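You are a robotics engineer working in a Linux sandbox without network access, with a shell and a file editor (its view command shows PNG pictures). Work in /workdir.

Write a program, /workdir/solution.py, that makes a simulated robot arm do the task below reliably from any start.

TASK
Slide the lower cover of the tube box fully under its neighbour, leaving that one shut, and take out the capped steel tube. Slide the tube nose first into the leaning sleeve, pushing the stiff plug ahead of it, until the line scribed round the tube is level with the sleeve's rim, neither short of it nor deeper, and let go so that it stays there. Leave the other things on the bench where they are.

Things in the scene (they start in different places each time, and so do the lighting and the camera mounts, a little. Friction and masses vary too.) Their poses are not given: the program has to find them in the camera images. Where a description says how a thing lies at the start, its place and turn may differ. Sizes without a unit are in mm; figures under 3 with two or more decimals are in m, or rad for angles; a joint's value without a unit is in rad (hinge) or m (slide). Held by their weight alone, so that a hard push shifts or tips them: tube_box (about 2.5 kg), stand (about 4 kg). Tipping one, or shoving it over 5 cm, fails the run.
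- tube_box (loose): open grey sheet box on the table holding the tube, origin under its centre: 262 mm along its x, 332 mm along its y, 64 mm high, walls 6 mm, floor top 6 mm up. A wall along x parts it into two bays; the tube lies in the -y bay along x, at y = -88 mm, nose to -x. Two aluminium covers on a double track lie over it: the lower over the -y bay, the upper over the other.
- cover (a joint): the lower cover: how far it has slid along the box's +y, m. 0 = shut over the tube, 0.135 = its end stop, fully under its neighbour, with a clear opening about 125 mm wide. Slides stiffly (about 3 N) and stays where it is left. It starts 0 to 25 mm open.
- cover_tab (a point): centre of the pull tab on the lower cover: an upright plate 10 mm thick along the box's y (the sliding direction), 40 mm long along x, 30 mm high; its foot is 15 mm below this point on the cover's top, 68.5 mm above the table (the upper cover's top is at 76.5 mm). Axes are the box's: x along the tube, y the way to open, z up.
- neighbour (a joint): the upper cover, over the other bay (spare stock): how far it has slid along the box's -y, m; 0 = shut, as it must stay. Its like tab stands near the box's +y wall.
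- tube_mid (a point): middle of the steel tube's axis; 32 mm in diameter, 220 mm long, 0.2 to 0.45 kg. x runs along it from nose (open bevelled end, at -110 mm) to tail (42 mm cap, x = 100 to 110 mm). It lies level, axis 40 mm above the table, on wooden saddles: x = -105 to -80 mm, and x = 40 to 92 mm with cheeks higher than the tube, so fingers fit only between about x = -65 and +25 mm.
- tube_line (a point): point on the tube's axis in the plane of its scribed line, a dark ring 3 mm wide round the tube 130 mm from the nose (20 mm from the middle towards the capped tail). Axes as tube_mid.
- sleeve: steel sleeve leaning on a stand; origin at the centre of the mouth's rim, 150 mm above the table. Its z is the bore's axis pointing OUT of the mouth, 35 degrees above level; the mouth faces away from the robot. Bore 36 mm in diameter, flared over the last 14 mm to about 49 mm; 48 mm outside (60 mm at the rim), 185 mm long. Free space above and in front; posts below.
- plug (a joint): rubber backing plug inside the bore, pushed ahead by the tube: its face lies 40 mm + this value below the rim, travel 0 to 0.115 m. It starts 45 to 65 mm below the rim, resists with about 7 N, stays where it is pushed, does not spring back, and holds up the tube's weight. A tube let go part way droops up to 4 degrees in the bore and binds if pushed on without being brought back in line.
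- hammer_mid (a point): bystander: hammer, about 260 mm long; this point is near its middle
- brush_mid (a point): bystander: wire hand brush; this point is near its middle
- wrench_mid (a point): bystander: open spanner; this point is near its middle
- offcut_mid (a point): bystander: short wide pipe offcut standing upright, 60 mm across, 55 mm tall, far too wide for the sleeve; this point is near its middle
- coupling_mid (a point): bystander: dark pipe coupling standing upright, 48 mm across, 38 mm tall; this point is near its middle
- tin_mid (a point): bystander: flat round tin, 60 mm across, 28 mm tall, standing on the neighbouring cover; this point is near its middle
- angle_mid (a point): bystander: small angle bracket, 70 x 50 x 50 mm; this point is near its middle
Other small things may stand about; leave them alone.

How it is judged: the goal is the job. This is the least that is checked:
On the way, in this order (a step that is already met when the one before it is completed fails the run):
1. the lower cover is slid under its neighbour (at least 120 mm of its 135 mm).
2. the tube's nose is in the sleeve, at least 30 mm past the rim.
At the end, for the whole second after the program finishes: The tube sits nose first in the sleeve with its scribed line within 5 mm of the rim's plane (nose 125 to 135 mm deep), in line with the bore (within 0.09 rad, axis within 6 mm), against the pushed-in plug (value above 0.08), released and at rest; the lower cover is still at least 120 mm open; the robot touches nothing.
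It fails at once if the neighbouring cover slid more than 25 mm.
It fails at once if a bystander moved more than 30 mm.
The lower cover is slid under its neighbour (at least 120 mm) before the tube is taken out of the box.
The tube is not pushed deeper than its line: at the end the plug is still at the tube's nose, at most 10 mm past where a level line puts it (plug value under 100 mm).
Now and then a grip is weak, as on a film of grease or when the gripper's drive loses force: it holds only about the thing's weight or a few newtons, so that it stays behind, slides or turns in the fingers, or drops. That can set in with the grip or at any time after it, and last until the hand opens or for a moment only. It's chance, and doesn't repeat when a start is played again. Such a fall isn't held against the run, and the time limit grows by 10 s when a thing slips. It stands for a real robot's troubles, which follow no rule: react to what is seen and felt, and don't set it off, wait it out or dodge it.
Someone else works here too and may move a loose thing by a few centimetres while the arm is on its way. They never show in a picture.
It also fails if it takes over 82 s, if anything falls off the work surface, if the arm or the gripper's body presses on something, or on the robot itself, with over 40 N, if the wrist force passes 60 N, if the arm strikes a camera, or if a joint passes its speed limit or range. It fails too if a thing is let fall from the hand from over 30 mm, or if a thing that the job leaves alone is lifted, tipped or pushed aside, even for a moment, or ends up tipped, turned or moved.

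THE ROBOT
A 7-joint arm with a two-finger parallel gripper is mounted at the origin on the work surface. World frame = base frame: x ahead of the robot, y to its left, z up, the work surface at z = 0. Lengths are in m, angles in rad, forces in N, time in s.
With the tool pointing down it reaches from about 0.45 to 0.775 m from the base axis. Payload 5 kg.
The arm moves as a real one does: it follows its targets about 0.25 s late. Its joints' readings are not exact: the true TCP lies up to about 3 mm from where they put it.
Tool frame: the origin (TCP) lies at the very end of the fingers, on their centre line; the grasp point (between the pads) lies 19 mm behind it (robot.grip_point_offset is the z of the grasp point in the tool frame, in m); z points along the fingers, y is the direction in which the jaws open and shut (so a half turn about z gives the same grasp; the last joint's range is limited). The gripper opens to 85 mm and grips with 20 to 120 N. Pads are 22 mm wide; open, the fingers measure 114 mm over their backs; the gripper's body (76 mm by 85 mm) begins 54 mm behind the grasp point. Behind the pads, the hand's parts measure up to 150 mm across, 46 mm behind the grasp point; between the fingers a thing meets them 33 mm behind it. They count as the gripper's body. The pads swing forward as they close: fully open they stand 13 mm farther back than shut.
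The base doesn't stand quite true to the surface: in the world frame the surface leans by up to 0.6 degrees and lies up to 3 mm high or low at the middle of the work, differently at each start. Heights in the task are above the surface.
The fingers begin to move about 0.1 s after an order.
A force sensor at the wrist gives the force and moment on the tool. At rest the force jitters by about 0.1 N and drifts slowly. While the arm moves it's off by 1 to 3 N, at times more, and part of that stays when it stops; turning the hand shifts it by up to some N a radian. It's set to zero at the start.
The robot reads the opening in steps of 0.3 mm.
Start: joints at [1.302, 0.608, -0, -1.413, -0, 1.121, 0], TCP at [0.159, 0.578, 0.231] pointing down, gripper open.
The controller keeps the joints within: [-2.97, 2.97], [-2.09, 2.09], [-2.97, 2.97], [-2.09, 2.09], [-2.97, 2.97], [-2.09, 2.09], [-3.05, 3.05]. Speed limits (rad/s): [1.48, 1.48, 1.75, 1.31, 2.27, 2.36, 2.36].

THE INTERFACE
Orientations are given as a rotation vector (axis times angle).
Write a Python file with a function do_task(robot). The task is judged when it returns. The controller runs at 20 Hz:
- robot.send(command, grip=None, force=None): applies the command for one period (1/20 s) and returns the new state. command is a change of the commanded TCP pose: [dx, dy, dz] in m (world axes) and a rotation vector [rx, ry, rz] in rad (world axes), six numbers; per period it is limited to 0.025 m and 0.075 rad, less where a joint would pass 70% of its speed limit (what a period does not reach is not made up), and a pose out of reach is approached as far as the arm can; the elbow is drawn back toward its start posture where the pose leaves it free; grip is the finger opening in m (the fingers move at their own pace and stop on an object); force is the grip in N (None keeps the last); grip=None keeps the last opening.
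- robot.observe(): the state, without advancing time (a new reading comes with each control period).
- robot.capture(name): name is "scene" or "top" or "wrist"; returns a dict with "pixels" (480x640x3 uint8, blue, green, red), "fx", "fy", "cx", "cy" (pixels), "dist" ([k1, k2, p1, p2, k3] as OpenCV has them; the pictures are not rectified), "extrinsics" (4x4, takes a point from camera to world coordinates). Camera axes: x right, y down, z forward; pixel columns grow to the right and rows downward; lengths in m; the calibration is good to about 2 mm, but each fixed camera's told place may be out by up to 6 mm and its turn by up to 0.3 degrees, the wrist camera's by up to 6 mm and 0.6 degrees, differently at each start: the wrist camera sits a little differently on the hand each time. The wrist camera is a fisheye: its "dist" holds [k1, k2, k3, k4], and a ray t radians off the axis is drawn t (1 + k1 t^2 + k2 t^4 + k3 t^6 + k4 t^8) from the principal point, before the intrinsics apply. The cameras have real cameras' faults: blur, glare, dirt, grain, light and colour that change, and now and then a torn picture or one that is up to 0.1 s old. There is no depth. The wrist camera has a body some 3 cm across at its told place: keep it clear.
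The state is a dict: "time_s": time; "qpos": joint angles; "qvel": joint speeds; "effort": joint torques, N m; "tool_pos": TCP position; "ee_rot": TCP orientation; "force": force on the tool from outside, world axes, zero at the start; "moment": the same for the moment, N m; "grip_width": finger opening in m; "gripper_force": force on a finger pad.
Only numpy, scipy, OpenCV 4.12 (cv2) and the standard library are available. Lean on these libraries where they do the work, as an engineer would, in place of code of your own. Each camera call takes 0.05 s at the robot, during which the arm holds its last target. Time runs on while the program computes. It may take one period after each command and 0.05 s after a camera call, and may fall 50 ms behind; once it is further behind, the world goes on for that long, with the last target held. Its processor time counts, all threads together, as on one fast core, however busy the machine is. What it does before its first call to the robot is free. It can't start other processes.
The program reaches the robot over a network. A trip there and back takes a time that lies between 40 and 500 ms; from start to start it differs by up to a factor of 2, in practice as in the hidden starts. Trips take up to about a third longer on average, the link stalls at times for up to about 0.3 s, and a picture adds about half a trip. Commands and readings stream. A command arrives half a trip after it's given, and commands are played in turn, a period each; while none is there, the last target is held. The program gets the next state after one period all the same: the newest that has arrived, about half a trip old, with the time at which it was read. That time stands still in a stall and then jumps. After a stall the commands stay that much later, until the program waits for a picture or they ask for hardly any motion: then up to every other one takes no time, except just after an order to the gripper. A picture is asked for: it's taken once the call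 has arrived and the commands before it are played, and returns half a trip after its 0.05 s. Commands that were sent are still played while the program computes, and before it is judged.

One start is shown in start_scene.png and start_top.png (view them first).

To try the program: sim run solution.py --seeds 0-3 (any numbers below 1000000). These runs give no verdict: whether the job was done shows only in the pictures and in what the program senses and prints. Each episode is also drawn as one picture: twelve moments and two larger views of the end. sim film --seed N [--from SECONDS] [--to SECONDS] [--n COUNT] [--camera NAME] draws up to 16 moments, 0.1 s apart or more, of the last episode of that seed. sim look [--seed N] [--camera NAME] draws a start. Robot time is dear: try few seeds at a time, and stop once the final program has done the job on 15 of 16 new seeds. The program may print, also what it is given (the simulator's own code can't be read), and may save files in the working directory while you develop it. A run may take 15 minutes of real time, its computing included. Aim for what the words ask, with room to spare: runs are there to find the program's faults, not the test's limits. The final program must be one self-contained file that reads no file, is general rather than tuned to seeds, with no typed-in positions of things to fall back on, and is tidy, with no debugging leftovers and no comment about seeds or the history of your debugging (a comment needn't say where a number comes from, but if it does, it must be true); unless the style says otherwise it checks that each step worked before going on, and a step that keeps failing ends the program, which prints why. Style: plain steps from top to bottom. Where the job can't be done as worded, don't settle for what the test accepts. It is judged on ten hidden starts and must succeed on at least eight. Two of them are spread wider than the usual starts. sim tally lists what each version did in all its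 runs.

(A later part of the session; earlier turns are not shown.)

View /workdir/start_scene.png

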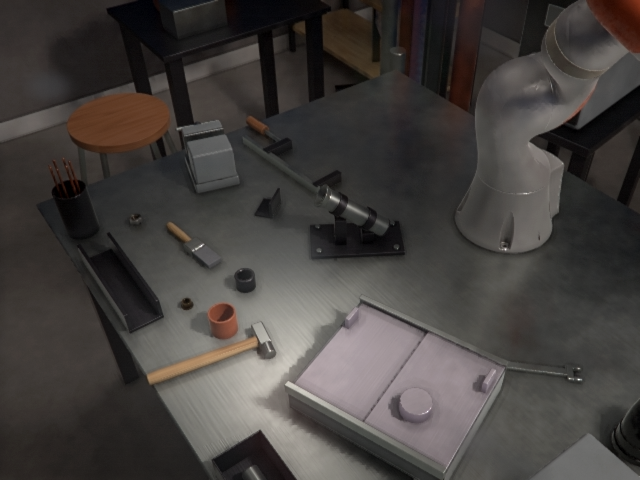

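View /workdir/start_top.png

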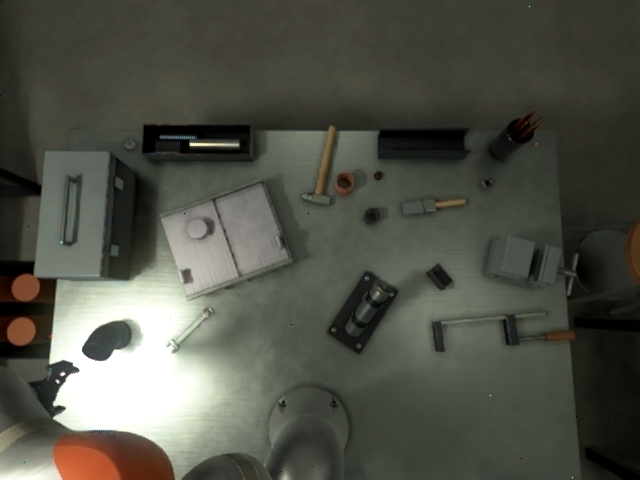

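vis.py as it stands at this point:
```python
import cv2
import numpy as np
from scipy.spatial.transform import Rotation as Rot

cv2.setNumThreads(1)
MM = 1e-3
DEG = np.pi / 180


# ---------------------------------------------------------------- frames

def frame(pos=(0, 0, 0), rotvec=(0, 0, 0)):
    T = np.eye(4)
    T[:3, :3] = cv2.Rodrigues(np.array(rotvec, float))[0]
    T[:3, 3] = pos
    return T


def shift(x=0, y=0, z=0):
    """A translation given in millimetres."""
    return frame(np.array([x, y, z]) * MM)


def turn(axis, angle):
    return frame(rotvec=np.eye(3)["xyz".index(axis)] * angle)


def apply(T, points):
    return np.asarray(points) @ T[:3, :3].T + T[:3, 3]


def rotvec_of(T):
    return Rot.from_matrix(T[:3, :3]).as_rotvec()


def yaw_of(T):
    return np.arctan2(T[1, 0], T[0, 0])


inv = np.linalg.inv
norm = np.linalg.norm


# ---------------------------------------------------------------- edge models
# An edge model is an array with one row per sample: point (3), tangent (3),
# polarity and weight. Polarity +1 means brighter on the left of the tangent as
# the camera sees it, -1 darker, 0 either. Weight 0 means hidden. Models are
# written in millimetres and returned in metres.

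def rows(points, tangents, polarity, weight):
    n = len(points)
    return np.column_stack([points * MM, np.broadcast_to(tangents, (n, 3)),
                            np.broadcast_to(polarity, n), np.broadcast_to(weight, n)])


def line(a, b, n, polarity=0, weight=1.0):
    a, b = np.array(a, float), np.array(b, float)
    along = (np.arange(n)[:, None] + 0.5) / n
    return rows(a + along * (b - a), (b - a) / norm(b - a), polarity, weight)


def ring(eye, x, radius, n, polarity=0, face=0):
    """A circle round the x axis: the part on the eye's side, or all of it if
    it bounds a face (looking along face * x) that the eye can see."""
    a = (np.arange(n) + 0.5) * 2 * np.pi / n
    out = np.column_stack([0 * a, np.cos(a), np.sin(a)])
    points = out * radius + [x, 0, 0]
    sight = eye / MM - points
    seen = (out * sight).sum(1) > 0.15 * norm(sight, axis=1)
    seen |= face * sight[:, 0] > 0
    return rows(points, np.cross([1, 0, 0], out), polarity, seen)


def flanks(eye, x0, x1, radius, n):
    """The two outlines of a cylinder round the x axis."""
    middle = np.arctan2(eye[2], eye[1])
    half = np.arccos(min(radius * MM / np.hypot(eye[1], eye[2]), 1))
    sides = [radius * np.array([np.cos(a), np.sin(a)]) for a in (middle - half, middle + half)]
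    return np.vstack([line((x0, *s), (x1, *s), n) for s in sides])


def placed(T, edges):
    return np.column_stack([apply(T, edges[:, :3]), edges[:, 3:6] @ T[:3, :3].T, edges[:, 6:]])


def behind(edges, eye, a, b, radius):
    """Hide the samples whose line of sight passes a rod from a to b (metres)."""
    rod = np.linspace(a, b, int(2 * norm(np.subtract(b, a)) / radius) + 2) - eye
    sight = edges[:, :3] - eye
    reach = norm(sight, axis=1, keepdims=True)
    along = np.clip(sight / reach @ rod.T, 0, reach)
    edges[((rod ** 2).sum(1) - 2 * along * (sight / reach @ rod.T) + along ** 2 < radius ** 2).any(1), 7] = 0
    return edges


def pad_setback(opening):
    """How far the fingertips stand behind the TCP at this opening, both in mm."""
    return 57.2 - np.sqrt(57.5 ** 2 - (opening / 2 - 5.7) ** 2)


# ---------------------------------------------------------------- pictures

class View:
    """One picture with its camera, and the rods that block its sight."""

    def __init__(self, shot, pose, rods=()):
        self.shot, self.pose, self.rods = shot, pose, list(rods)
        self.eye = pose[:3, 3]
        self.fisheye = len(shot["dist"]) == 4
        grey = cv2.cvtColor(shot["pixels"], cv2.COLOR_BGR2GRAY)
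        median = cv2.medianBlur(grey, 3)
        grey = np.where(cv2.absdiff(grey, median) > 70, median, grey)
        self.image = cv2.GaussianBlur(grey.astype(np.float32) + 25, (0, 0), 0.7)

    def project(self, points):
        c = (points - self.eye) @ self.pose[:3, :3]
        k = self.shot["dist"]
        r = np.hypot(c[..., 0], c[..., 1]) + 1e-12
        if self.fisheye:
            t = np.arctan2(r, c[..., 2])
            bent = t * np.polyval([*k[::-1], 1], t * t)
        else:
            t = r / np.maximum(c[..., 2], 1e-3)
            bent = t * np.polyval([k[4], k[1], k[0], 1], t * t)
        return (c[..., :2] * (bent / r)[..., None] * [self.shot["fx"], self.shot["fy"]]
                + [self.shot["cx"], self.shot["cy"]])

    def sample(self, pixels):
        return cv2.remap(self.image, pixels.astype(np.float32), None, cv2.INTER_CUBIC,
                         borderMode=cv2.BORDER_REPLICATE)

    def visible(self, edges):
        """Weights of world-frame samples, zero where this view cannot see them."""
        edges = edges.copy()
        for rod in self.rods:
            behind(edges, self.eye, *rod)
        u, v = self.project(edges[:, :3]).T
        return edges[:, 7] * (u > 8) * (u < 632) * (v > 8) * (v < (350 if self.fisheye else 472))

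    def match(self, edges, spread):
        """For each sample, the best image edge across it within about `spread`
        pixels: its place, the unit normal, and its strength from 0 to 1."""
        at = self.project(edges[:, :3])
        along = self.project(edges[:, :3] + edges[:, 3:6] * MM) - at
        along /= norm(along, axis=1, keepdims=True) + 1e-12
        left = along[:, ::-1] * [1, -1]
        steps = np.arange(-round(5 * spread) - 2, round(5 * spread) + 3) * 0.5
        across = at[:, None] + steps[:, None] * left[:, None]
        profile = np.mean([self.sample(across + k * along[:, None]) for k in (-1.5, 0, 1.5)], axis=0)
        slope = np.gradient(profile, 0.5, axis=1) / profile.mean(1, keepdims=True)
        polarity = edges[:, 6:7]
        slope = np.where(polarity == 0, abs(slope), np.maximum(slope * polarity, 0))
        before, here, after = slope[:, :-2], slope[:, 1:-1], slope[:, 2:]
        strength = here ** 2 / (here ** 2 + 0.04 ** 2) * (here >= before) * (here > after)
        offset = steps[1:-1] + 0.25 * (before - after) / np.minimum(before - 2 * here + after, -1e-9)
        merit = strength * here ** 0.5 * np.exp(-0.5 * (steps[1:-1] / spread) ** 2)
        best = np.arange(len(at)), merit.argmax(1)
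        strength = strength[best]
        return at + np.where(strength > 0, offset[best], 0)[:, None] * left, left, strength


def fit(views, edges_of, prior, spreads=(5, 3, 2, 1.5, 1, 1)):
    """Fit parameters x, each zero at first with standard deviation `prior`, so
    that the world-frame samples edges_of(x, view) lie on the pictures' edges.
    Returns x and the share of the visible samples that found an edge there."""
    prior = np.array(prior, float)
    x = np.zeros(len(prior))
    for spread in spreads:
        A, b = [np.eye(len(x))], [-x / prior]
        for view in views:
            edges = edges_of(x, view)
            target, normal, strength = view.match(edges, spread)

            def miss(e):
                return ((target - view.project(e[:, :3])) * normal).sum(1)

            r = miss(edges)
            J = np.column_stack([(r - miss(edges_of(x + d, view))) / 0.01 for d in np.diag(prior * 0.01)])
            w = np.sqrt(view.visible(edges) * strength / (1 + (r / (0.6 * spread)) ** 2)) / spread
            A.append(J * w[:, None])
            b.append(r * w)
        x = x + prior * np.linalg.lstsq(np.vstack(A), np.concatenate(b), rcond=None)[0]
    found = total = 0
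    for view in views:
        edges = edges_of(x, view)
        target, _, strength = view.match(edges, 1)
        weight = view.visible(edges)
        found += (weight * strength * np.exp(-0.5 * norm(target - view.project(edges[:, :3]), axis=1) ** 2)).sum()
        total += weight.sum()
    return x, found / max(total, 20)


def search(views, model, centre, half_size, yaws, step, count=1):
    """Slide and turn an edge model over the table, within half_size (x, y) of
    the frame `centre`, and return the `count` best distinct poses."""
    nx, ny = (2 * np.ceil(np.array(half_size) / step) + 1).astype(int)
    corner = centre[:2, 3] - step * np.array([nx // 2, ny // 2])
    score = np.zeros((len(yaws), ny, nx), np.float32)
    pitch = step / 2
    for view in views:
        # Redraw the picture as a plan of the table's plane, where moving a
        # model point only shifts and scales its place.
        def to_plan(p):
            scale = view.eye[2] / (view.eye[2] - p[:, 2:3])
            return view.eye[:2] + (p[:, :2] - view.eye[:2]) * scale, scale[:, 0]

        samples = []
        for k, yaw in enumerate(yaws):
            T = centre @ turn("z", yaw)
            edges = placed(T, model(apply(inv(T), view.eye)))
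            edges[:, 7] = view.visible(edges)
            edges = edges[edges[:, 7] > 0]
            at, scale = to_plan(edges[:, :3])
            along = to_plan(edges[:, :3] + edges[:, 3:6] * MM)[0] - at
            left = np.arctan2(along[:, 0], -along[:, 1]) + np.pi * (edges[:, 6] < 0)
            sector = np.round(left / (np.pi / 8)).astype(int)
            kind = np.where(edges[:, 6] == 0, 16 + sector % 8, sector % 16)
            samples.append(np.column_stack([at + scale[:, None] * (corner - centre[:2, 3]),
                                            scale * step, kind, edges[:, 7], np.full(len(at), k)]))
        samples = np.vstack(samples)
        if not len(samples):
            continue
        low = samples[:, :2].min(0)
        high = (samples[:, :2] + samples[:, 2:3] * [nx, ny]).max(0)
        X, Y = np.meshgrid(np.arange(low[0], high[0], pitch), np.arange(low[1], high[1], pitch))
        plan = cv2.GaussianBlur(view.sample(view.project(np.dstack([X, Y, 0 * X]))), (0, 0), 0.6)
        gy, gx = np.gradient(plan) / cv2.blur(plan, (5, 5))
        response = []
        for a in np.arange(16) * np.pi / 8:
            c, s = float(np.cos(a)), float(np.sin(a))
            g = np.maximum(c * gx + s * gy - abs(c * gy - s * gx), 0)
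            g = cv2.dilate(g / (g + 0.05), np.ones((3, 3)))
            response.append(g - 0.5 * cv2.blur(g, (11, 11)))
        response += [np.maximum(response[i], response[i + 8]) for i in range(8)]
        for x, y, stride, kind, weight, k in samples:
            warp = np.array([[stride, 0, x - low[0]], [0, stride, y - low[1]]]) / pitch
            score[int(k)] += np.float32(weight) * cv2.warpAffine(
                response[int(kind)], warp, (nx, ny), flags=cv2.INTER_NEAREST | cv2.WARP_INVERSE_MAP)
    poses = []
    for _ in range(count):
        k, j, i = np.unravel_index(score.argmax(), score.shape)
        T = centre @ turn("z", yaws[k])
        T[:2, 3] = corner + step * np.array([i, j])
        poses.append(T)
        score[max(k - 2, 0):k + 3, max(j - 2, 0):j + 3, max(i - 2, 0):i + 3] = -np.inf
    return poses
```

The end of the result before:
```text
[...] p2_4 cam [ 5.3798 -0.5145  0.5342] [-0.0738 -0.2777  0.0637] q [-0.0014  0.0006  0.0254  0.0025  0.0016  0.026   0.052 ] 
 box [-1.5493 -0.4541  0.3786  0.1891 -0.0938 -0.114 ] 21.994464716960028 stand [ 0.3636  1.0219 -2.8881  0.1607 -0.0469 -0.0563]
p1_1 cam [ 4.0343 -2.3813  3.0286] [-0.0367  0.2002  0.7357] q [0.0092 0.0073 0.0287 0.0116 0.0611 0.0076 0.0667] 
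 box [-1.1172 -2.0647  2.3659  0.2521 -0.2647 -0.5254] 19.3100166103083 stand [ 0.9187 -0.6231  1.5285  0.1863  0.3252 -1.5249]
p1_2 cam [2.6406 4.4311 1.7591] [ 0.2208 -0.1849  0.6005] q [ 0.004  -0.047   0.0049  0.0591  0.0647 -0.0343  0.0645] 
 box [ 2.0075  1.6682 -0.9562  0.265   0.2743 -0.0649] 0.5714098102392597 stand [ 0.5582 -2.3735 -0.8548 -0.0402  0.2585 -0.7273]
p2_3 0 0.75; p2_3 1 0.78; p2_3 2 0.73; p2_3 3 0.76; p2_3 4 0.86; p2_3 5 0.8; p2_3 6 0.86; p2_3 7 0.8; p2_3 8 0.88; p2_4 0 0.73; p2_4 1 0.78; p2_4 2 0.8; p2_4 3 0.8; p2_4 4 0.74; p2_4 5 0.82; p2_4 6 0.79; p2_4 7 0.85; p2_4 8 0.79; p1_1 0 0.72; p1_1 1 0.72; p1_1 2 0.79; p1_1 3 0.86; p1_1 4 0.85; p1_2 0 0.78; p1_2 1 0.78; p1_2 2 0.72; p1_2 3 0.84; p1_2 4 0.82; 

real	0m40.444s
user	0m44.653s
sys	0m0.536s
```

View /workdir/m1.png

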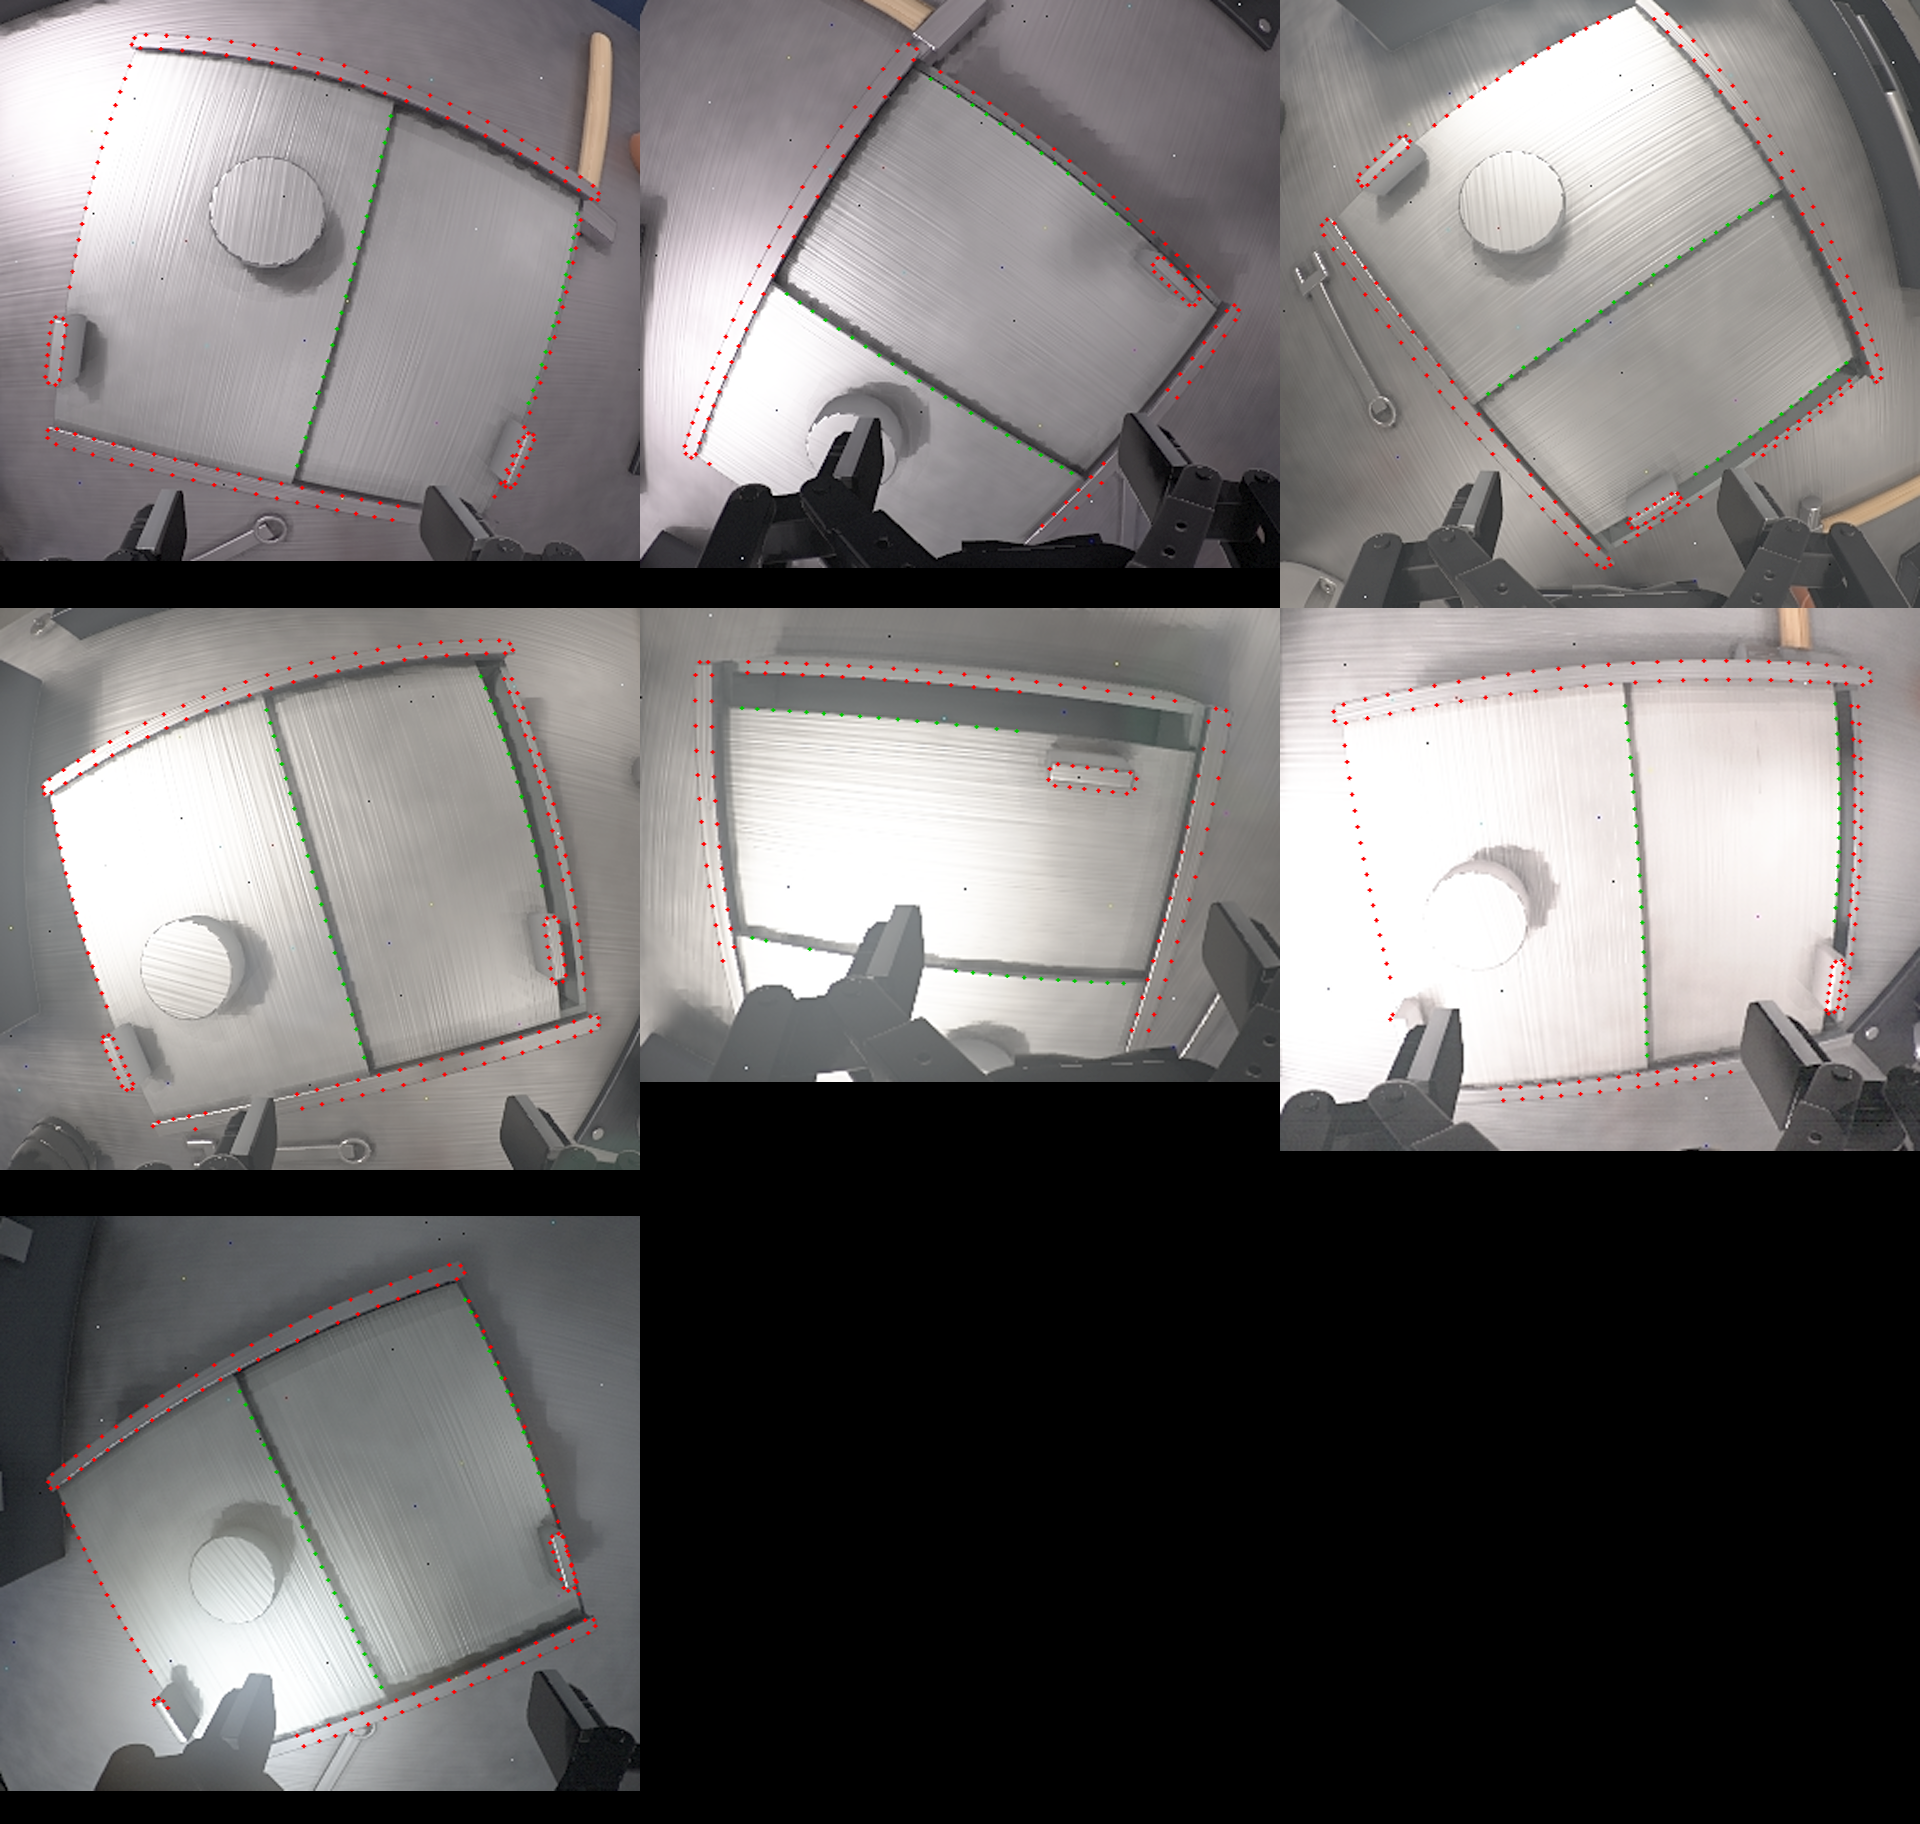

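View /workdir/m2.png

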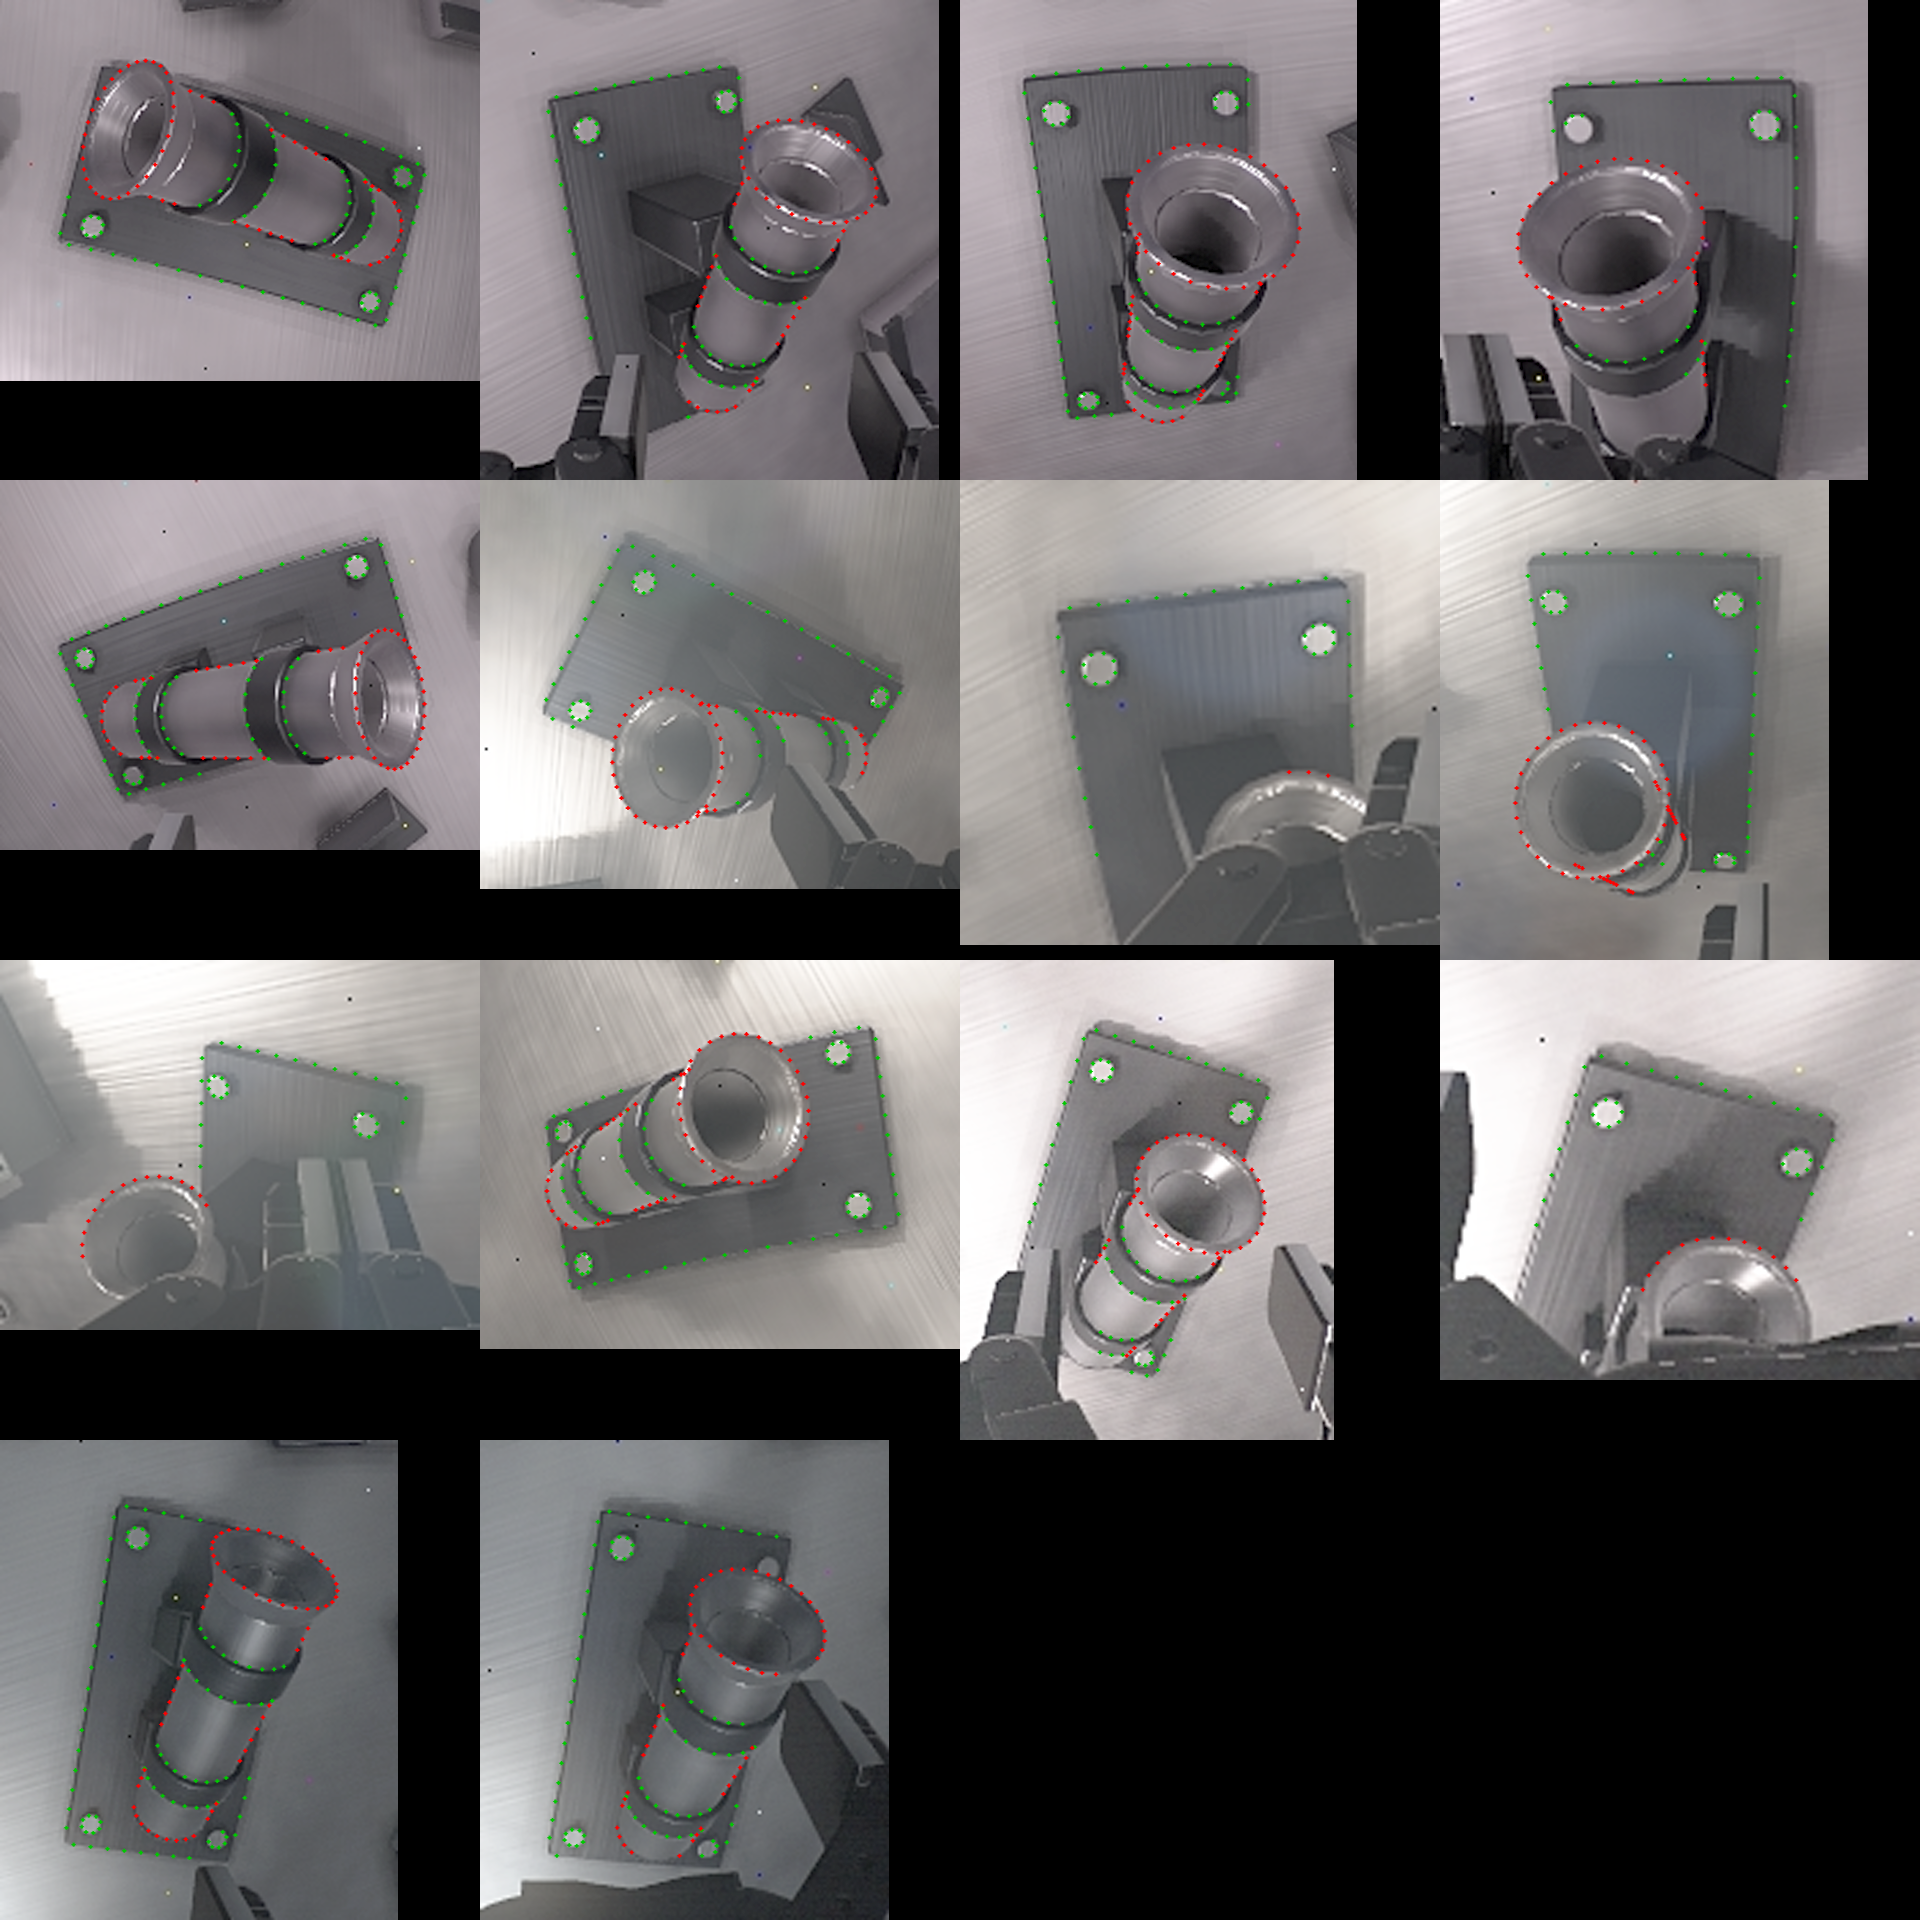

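```bash
cd /workdir; python3 - <<'E'
s=open('vis.py').read()
a=s.index('def behind(');b=s.index('# ---------------------------------------------------------------- pictures')
s=s[:a]+'''def rod(T, a, b, radius):
    """A rod from a to b (mm, in frame T) as a row of balls: centre and radius."""
    centres = np.linspace(a, b, int(1.5 * norm(np.subtract(b, a)) / radius) + 2)
    return np.column_stack([apply(T, centres * MM), np.full(len(centres), radius * MM)])


def in_sight(points, eye, balls):
    """Which points the eye sees past the balls."""
    sight, centres = points - eye, balls[:, :3] - eye
    reach = norm(sight, axis=1, keepdims=True)
    foot = sight / reach @ centres.T
    along = np.clip(foot, 0, reach)
    return ((centres ** 2).sum(1) - 2 * along * foot + along ** 2 > balls[:, 3] ** 2).all(1)


def pad_setback(opening):
    """How far the fingertips stand behind the TCP at this opening, both in mm."""
    return 57.2 - np.sqrt(57.5 ** 2 - (opening / 2 - 5.7) ** 2)


def finger_balls(hand, opening):
    y, tip = opening / 2 + 7, -pad_setback(opening)
    rods = [((0, y, tip - 3), (0, y, tip - 40), 15), ((12, y, tip - 47), (15, 13, -95), 13),
            ((8, y, tip - 47), (8, y + 18, tip - 47), 13), ((8, y + 18, tip - 47), (8, 65, -90), 15)]
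    return np.vstack([rod(hand, np.multiply(a, (1, s, 1)), np.multiply(b, (1, s, 1)), radius)
                      for a, b, radius in rods for s in (1, -1)])


def pad_edges(opening):
    """The finger pads in the tool frame, as the wrist camera sees them."""
    y, tip = opening / 2 - 0.2, -pad_setback(opening) - 1.1
    return np.vstack([edge for s in (1, -1) for edge in (
        line((-11, s * y, tip - 3), (-11, s * y, tip - 22), 6, s),
        line((-8, s * y, tip), (8, s * y, tip), 8, s),
        line((11, s * (y + 1.7), tip - 3), (11, s * (y + 1.7), tip - 30), 8, s),
        line((11, s * (y + 7), tip - 14), (11, s * (y + 7), tip - 28), 4, -s),
        line((11, s * (y + 2.5), tip - 2.3), (11, s * (y + 5.5), tip - 2.3), 3),
        line((11, s * (y + 2.5), tip - 36.6), (11, s * (y + 5.5), tip - 36.6), 3, s))])


def tab_edges(y, z):
    return np.vstack([edge for s in (1, -1) for edge in (
        line((TAB_X - 20, y + 5 * s, z), (TAB_X + 20, y + 5 * s, z), 5),
        line((TAB_X + 20 * s, y - 5, z), (TAB_X + 20 * s, y + 5, z), 2))])


def box_edges(eye):
    """The box's rails and walls and the upper cover."""
    rails = [edge for s in (1, -1) for edge in (
        line((s * 139, -167, 81), (s * 139, 167, 81), 16),
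        line((s * 128, -167, 81), (s * 128, 167, 81), 16),
        line((s * 128, -167, 81), (s * 139, -167, 81), 2),
        line((s * 128, 167, 81), (s * 139, 167, 81), 2))]
    return np.vstack(rails + [
        line((-120, 0, 76.5), (120, 0, 76.5), 20, 1, 1.5),
        line((-40, 164, 76.5), (120, 164, 76.5), 12),
        line((-120, -166, 64), (120, -166, 64), 16),
        line((-120, -166, 0), (120, -166, 0), 10, 0, eye[1] < -0.2),
        line((131, -160, 0), (131, 160, 0), 12, 0, eye[0] > 0.2)])


def cover_edges(slid):
    """The lower cover's free edge and its tab, slid open by so many mm."""
    y = COVER_EDGE_Y + slid
    return np.vstack([line((-40, y, 68.5), (120, y, 68.5), 16, 1), tab_edges(TAB_Y + slid, 98.5)])


def plate_edges(eye):
    """The stand's dark base plate and its bolts. The stand's frame lies on
    the table under the mouth, with x the way the mouth faces."""
    corners = np.array([(-199.5, -59.7), (29.5, -59.7), (29.5, 59.7), (-199.5, 59.7)])
    edges = []
    for a, b in zip(corners, np.roll(corners, -1, axis=0)):
        near = np.dot([b[1] - a[1], a[0] - b[0]], eye[:2] / MM - a) > 0
        z = 0 if near else 12
        edges.append(line((*a, z), (*b, z), round(norm(b - a) / 14), -1, 0.5 if near else 1))
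    edges += [placed(shift(x, y, 18) @ turn("y", -90 * DEG), ring(np.array([1, 0, 0]), 0, 6.5, 8, 1, 1))
              for x in (-180, 10) for y in (-45, 45)]
    return np.vstack(edges)


def stand_edges(eye):
    plate = plate_edges(eye)
    plate[:, 7] *= in_sight(plate[:, :3], eye, rod(SLEEVE, (0, 0, 0), (-175, 0, 0), 33))
    eye = apply(inv(SLEEVE), eye)
    body = np.vstack([ring(eye, -39.5, 24, 24, 1), ring(eye, -60, 26.7, 24, -1),
                      ring(eye, -124.5, 24, 24, 1), ring(eye, -145, 26.7, 24, -1), ring(eye, -185, 24, 24),
                      flanks(eye, -18, -38, 24, 3), flanks(eye, -68, -122, 24, 6), flanks(eye, -155, -180, 24, 3)])
    body[:, 7] *= in_sight(body[:, :3], eye, np.array([[0, 0, 0, 0.027]]))
    return np.vstack([plate, placed(SLEEVE, np.vstack([ring(eye, 0, 29.2, 32, 0, 1), body]))])


def tube_edges(eye):
    return np.vstack([flanks(eye, -105, 95, 16, 25), flanks(eye, 101, 109, 21, 2),
                      ring(eye, 18.5, 16, 24, -1), ring(eye, 21.5, 16, 24, 1),
                      ring(eye, 100, 21, 32, 0, -1), ring(eye, 110, 21, 32, 0, 1), ring(eye, -110, 15, 16, 0, -1)])


'''+s[b:]
s=s.replace('''and the rods that block its sight."""

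    def __init__(self, shot, pose, rods=()):
        self.shot, self.pose, self.rods = shot, pose, list(rods)''','''and the balls that block its sight."""

    def __init__(self, shot, pose, balls=np.zeros((0, 4))):
        self.shot, self.pose, self.balls = shot, pose, balls''')
s=s.replace('''        edges = edges.copy()
        for rod in self.rods:
            behind(edges, self.eye, *rod)
        u, v = self.project(edges[:, :3]).T
        return edges[:, 7] * (u > 8) * (u < 632) * (v > 8) * (v < (350 if self.fisheye else 472))
''','''        u, v = self.project(edges[:, :3]).T
        last_row = 350 if self.fisheye else 472  # the gripper's body fills the rest
        inside = (u > 8) & (u < 632) & (v > 8) & (v < last_row)
        return edges[:, 7] * inside * in_sight(edges[:, :3], self.eye, self.balls)
''')
a=s.index('    found = total = 0');b=s.index('def search(')
s=s[:a]+'''    return x, support(views, lambda view: edges_of(x, view))


def support(views, edges_of, spread=1):
    """The share of the visible samples edges_of(view) that lie on an image edge."""
    found = total = 0
    for view in views:
        edges = edges_of(view)
        target, _, strength = view.match(edges, spread)
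        miss = norm(target - view.project(edges[:, :3]), axis=1)
        weight = view.visible(edges)
        found += (weight * strength * np.exp(-0.5 * (miss / spread) ** 2)).sum()
        total += weight.sum()
    return found / max(total, 20)


'''+s[b:]
s=s.replace('''norm = np.linalg.norm
''','''norm = np.linalg.norm

# In the box's frame, mm, with the lower cover shut.
TAB_X, TAB_Y, COVER_EDGE_Y = -70.5, -151.5, -164
COVER_TRAVEL = 135
TUBE_IN_BOX = shift(0, -88, 40)
# The rim's centre in the stand's frame, x pointing out of the mouth.
SLEEVE = shift(z=150) @ turn("y", -35 * DEG)
''')
open('part1.py','w').write(s)
E
cat > part2.py <<'E'


def nudge(x):
    """The frame for a shift x[:3] in mm and a turn x[3:6] in degrees."""
    return frame(x[:3] * MM, x[3:6] * DEG)


def seen_at(T, model, view):
    return placed(T, model(apply(inv(T), view.eye)))


def refine(views, model, T, prior, spreads=(5, 3, 2, 1.5, 1, 1)):
    x, quality = fit(views, lambda x, view: seen_at(T @ nudge(x), model, view), prior, spreads)
    return T @ nudge(x), quality


def on_table(T):
    return frame((*T[:2, 3], 0), (0, 0, yaw_of(T)))


ON_TABLE = (6, 6, 2, 0.25, 0.25, 2)


def survey(views, model, step):
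    poses = search(views, model, shift(550, 0), (0.25, 0.55), np.arange(-75, 76, step) * DEG, 0.006, 3)
    return poses


def relocate(views, model, T):
    T = search(views, model, on_table(T), (0.06, 0.06), np.arange(-14, 15, 2) * DEG, 0.003)[0]
    return refine(views, model, T, ON_TABLE)


class Failed(Exception):
    pass


class Arm:
    def __init__(self, robot):
        self.robot = robot
        self.state = robot.observe()
        self.target = self.pose
        self.told_mount = self.mount = None

    @property
    def pose(self):
        return frame(self.state["tool_pos"], self.state["ee_rot"])

    @property
    def opening(self):
        return self.state["grip_width"] / MM

    def step(self, T, **grip):
        change = np.r_[T[:3, 3] - self.target[:3, 3], rotvec_of(T @ inv(self.target))]
        self.state = self.robot.send(change, **grip)
        self.target = T

    def wait(self, seconds):
        for _ in range(round(seconds * 20)):
            self.step(self.target)

    def tare(self):
        forces = []
        for _ in range(3):
            self.step(self.target)
            forces.append(self.state["force"])
        self.zero = np.mean(forces, axis=0)

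    @property
    def force(self):
        return self.state["force"] - self.zero

    def glide(self, goal, speed=0.25, limit=None):
        start = self.target
        move, spin = goal[:3, 3] - start[:3, 3], rotvec_of(goal @ inv(start))
        seconds = max(norm(move) / speed, norm(spin) / 0.7) + 0.3
        n = int(seconds * 20)
        pace = np.minimum(np.minimum(np.arange(1, n + 1), np.arange(n, 0, -1)), 7)
        for part in np.cumsum(pace) / pace.sum():
            T = frame(rotvec=spin * part) @ start
            T[:3, 3] = start[:3, 3] + move * part
            self.step(T)
            if limit and norm(self.force) > limit:
                self.step(self.pose)
                return False
        return True

    def settle(self):
        for k in range(40):
            self.step(self.target)
            if k > 3 and abs(self.state["qvel"]).max() < 0.008:
                break

    def go(self, goal, speed=0.25):
        for _ in range(3):
            self.glide(goal, speed)
            self.settle()
            if norm((self.pose - goal)[:3, 3]) < 2 * MM and norm(rotvec_of(self.pose @ inv(goal))) < 0.01:
                return
            self.target = self.pose
        raise Failed("the arm cannot reach the pose it needs")

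    def grip(self, opening, force=None, wait=True):
        self.step(self.target, grip=opening * MM, force=force)
        widths = []
        while wait and len(widths) < 50 and (len(widths) < 12 or np.ptp(widths[-4:]) > 0.4):
            self.step(self.target)
            widths.append(self.opening)

    def look(self, name="wrist"):
        shot = self.robot.capture(name)
        self.state = self.robot.observe()
        if name != "wrist":
            return View(shot, shot["extrinsics"])
        if self.mount is None:
            self.told_mount = self.mount = inv(self.pose) @ shot["extrinsics"]
        hand = shot["extrinsics"] @ inv(self.told_mount)
        return View(shot, hand @ self.mount, finger_balls(hand, self.opening))


def calibrate(shots, mount, opening):
    views = [View(shot, mount) for shot in shots]
    pads = pad_edges(opening)
    offsets = [shift(x, y) for x in range(-8, 9, 2) for y in range(-8, 9, 2)]
    start = max(offsets, key=lambda T: support(views, lambda view: placed(T, pads), 2.5))

    def error(x):
        return mount @ frame(rotvec=x[3:] * DEG) @ inv(mount) @ frame(x[:3] * MM) @ start

    x, quality = fit(views, lambda x, view: placed(error(x), pads), (3, 3, 3, 0.2, 0.2, 0.35), (3, 2, 1.5, 1, 1))
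    return inv(error(x)) @ mount, quality


def hand_at(T, lean, roll=0, reach_past=0):
    return T @ turn("x", roll * DEG) @ turn("y", lean * DEG) @ turn("x", np.pi) @ shift(z=reach_past)


def see_box(view, box, slid_range):
    box, _ = relocate([view], box_edges, box)
    slid = max(slid_range, key=lambda s: support([view], lambda v: placed(box, cover_edges(s)), 1.5))

    def edges(x, view):
        return seen_at(box @ nudge(x), lambda eye: np.vstack([box_edges(eye), cover_edges(slid + x[6])]), view)

    x, quality = fit([view], edges, (*ON_TABLE, 3), (2, 1.5, 1, 1))
    return box @ nudge(x), slid + x[6], quality
E
cat > part3.py <<'E'


def do_task(robot):
    arm = Arm(robot)
    fixed = [arm.look("top"), arm.look("scene")]
    first = arm.look()
    box = survey(fixed, box_edges, 3)[0]
    stand = survey(fixed, plate_edges, 5)[0]
    say(box, stand)
    arm.go(hand_at(box @ shift(TAB_X, -175, 130), 15))
    view = arm.look()
    arm.mount, q = calibrate([first.shot, view.shot], arm.told_mount, arm.opening)
    say('mount', q, (arm.mount - arm.told_mount)[:3, 3] / MM)
    view = arm.look()
    arm.grip(0, 40, wait=False)
    box, slid, q = see_box(view, box, np.arange(-4, 32, 2))
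    say('box', box, slid, q)
    at = lambda y, z: hand_at(box @ shift(TAB_X, y, z), 15)
    y = TAB_Y + slid - 26
    arm.go(at(y, 125)); arm.tare()
    say(arm.glide(at(y, 79), 0.08, 12))
    say(arm.glide(at(TAB_Y + 135 - 26, 79), 0.06, 14))
    arm.settle()
    arm.look()
    for y in np.arange(TAB_Y + 135 - 26, TAB_Y + 135 - 10, 0.3):
        arm.step(at(y, 79))
        say(y - TAB_Y, apply(inv(box), arm.pose[:3, 3])[1] / MM - TAB_Y, arm.force @ box[:3, :3])
        if arm.force @ box[:3, 1] < -8:
            break
    arm.glide(at(y - 8, 79))
    arm.glide(at(y - 12, 125))
    arm.grip(50, wait=False)
    tube = box @ TUBE_IN_BOX
    arm.go(hand_at(tube @ shift(0, 0, 95), 25, 8, 15))
    view = arm.look()
    box, slid, q = see_box(view, box, np.arange(100, 142, 2))
    say('box', box, slid, q)
    tube = box @ TUBE_IN_BOX
    arm.tare()
    say(arm.glide(hand_at(tube, 25, 8, 15), 0.06, 10))
    arm.settle()
    arm.look(); say(arm.force); m0 = arm.state['moment']
    arm.grip(0, 100)
    say(arm.opening, arm.force)
    arm.look()
    say(arm.glide(hand_at(tube @ shift(z=190), 25, 8, 15), 0.12, 25))
    arm.settle(); arm.look(); say(arm.force, arm.state['moment'] - m0)
    arm.go(hand_at(stand @ shift(-80, 100, 240), 25, 0, 15))
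    view = arm.look()
    view.balls = np.vstack([view.balls, rod(stand @ shift(-80, 100, 240), (-110, 0, 0), (100, 0, 0), 23)])
    stand, q = relocate([view], stand_edges, stand)
    say('stand', stand, q)
    arm.glide(hand_at(shift(z=55) @ stand @ SLEEVE @ shift(135), 25, 0, 15))
    arm.go(hand_at(stand @ SLEEVE @ shift(125), 25, 0, 15))
    arm.look(); arm.look('scene'); arm.tare()
    S = stand @ SLEEVE
    for x in np.arange(125, 28, -1):
        arm.step(hand_at(S @ shift(x), 25, 0, 15))
        if x % 4 == 0: say(110 - apply(inv(S), apply(arm.pose, [0, 0, -.015]))[0] / MM, arm.force @ S[:3, :3])
        if norm(arm.force) > 20: break
    arm.settle(); arm.look(); say(arm.state['qpos'])
    arm.grip(56)
    arm.glide(arm.target @ shift(z=-50))
    arm.go(hand_at(stand @ shift(-30, 0, 250), 10))
    arm.look()
E
cat > wrap.py <<'E'


import pickle, os, time
np.set_printoptions(precision=3, suppress=True, linewidth=200)
_R = [None]
def say(*a):
    f = lambda v: (np.r_[v[:3, 3] / MM, rotvec_of(v) / DEG].round(1) if getattr(v, 'shape', 0) == (4, 4) else round(float(v), 2) if isinstance(v, float) else v.round(2) if isinstance(v, np.ndarray) else v)
    print('%.1f' % _R[0].observe()['time_s'], *[f(v) for v in a])
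class _Rec:
    def __init__(s, r): s.r = r; s.shots = []; s.log = []; s.grip_point_offset = r.grip_point_offset
    def observe(s): return s.r.observe()
    def send(s, c, **k):
        st = s.r.send(c, **k); s.log.append((st, c, k)); return st
    def capture(s, n):
        c = s.r.capture(n); s.shots.append(dict(c, name=n, state=s.r.observe())); return c
_task = do_task
def do_task(robot):
    _R[0] = r = _Rec(robot)
    try: _task(r)
    finally:
        name = 'r_%d' % (time.time() * 1000 % 1e9); print('FILE', name)
        pickle.dump((r.shots, r.log), open(f'data/{name}.pkl', 'wb'))
E
cat part1.py part2.py part3.py wrap.py > dev.py; sim run dev.py --seeds 1
```

```text
seed 1: ran (43.64 s, 1.27 s of it while the program computed)
  peaks (forces smoothed over 0.04 s; joint_speed as a share of its limit): {'wrist_N': 14.93, 'joint_speed': 0.61}
  printed:
    1.2 [490. 318.   0.   0.   0.  30.] [ 562. -264.    0.    0.    0.  -25.]
    6.1 mount 0.77 [2.71 3.51 1.87]
    6.4 box [483.  309.7  -1.    0.2   0.5  29.4] 2.75 0.8
    9.8 True
    12.3 True
    12.9 109.0 108.69 [ 2.87 -2.38 -0.18]
    13.0 109.3 108.74 [ 2.9  -2.5  -0.13]
    13.0 109.6 108.76 [ 2.86 -2.45 -0.16]
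    13.1 109.9 108.78 [ 2.83 -2.46 -0.16]
    13.1 110.2 108.81 [ 2.95 -2.49 -0.09]
    13.2 110.5 108.92 [ 2.75 -2.52 -0.25]
    13.2 110.8 109.07 [ 2.73 -2.59 -0.08]
    13.3 111.1 109.26 [ 2.93 -2.47 -0.12]
    13.3 111.4 109.44 [ 3.   -2.53 -0.2 ]
    13.4 111.7 109.68 [ 2.97 -2.48 -0.27]
    13.4 112.0 109.94 [ 2.86 -2.56 -0.11]
    13.5 112.3 110.21 [ 2.83 -2.61 -0.17]
    13.5 112.6 110.49 [ 2.97 -2.54 -0.17]
    13.6 112.9 110.83 [ 2.86 -2.76 -0.23]
    13.6 113.2 111.12 [ 2.96 -2.65 -0.46]
    13.7 113.5 111.41 [ 3.03 -2.64 -0.42]
    13.7 113.8 111.71 [ 3.04 -2.68 -0.24]
    13.8 114.1 111.95 [ 2.94 -2.62 -0.47]
    13.8 114.4 112.29 [ 2.75 -2.61 -0.57]
    13.9 114.7 112.59 [ 2.93 -2.64 -0.63]
    13.9 115.0 112.84 [ 2.95 -2.42 -0.6 ]
    14.0 115.3 113.14 [ 2.96 -2.42 -0.36]
    14.0 115.6 113.49 [ 2.93 -2.65 -0.34]
    14.1 115.9 113.79 [ 3.03 -2.48 -0.37]
    14.1 116.2 113.99 [ 2.98 -2.5  -0.38]
    14.2 116.5 114.34 [ 3.18 -2.81 -0.21]
    14.2 116.8 114.69 [ 3.   -2.51 -0.23]
    14.3 117.1 114.98 [ 3.13 -4.21 -0.31]
    14.3 117.4 115.17 [ 1.73 -4.38 -0.17]
    14.4 117.7 115.43 [ 1.   -4.44  0.01]
    14.4 118.0 115.71 [ 0.71 -4.47 -0.02]
    14.5 118.3 116.0 [ 0.29 -4.44 -0.05]
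    14.5 118.6 116.29 [ 0.17 -4.57  0.15]
    14.6 118.9 116.59 [ 0.07 -4.53  0.23]
    14.6 119.2 116.89 [ 0.1  -4.75  0.25]
    14.7 119.5 117.19 [-0.02 -4.71  0.35]
    14.7 119.8 117.44 [-0.08 -4.76  0.41]
    14.8 120.1 117.78 [-0.12 -4.93  0.38]
    14.8 120.4 118.09 [-0.06 -4.77  0.41]
    14.9 120.7 118.38 [-0.06 -4.77  0.47]
    14.9 121.0 118.69 [-0.29 -4.58  0.37]
    15.0 121.3 118.99 [-0.19 -4.81  0.48]
    15.0 121.6 119.23 [-0.32 -5.07  0.38]
    15.1 121.9 119.58 [-0.31 -5.    0.41]
    15.1 122.2 119.93 [-0.42 -5.05  0.47]
    15.2 122.5 120.23 [-0.44 -4.98  0.2 ]
    15.2 122.8 120.48 [-0.37 -4.8   0.22]
    15.3 123.1 120.78 [-0.31 -4.79  0.05]
    15.3 123.4 121.08 [-0.33 -4.95  0.03]
    15.4 123.7 121.43 [-0.24 -4.99  0.28]
    15.4 124.0 121.68 [-0.27 -4.96  0.44]
    15.5 124.3 121.98 [-0.29 -5.05  0.31]
    15.5 124.6 122.28 [-0.24 -4.86  0.1 ]
    15.5 124.9 122.28 [-0.24 -4.86  0.1 ]
    19.2 box [480.3 316.8  -1.1   0.1   0.7  27.8] 134.05 0.81
    21.2 True
    21.8 [-0.13  0.33  0.32]
    22.6 30.56 [-0.05  0.2   4.62]
    24.7 True
    25.5 [-0.11  0.32 -3.36] [ 0.04 -0.3   0.  ]
    29.6 stand [ 555.2 -275.9   -1.9    0.     0.2  -25. ] 0.8
    34.0 -14.84 [ 0.04 -0.07  0.1 ]
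    34.2 -14.36 [ 0.13 -0.09 -0.  ]
    34.4 -11.91 [ 0.43 -0.37 -0.15]
    34.5 -8.28 [0.27 0.09 0.02]
    34.8 -4.24 [ 0.12 -0.53 -0.25]
    35.0 -0.26 [ 0.36 -0.28  0.02]
    35.1 3.57 [ 0.38 -0.19 -0.05]
    35.4 7.73 [-0.1  -0.04 -0.16]
    35.5 11.57 [ 0.15 -0.05 -0.21]
    35.8 15.56 [ 0.37 -0.14 -0.02]
    36.0 19.66 [ 1.97 -1.15  1.92]
    36.1 23.56 [ 0.38 -1.73  2.08]
    36.4 27.56 [ 0.9  -1.95  2.32]
    36.5 31.56 [ 0.58 -1.83  2.3 ]
    36.8 35.55 [ 0.97 -2.1   2.86]
    37.0 39.72 [ 1.07 -2.21  3.34]
    37.1 43.54 [ 0.95 -2.13  3.05]
    37.4 47.53 [ 0.96 -2.04  3.48]
    37.6 51.69 [ 0.96 -1.93  4.06]
    37.8 54.94 [ 8.16 -2.17  5.05]
    38.0 58.71 [ 8.43 -2.11  6.99]
    38.2 62.8 [ 9.22 -2.24  8.61]
    38.4 66.77 [10.17 -2.5   9.47]
    38.5 70.58 [ 9.85 -2.02 10.52]
    39.4 [-0.46  0.71 -0.   -1.49  0.01  0.77 -0.03]
    FILE r_217980598
seed 1 drawn, picture: /workdir/pics/film_6_1.png
1 run
```

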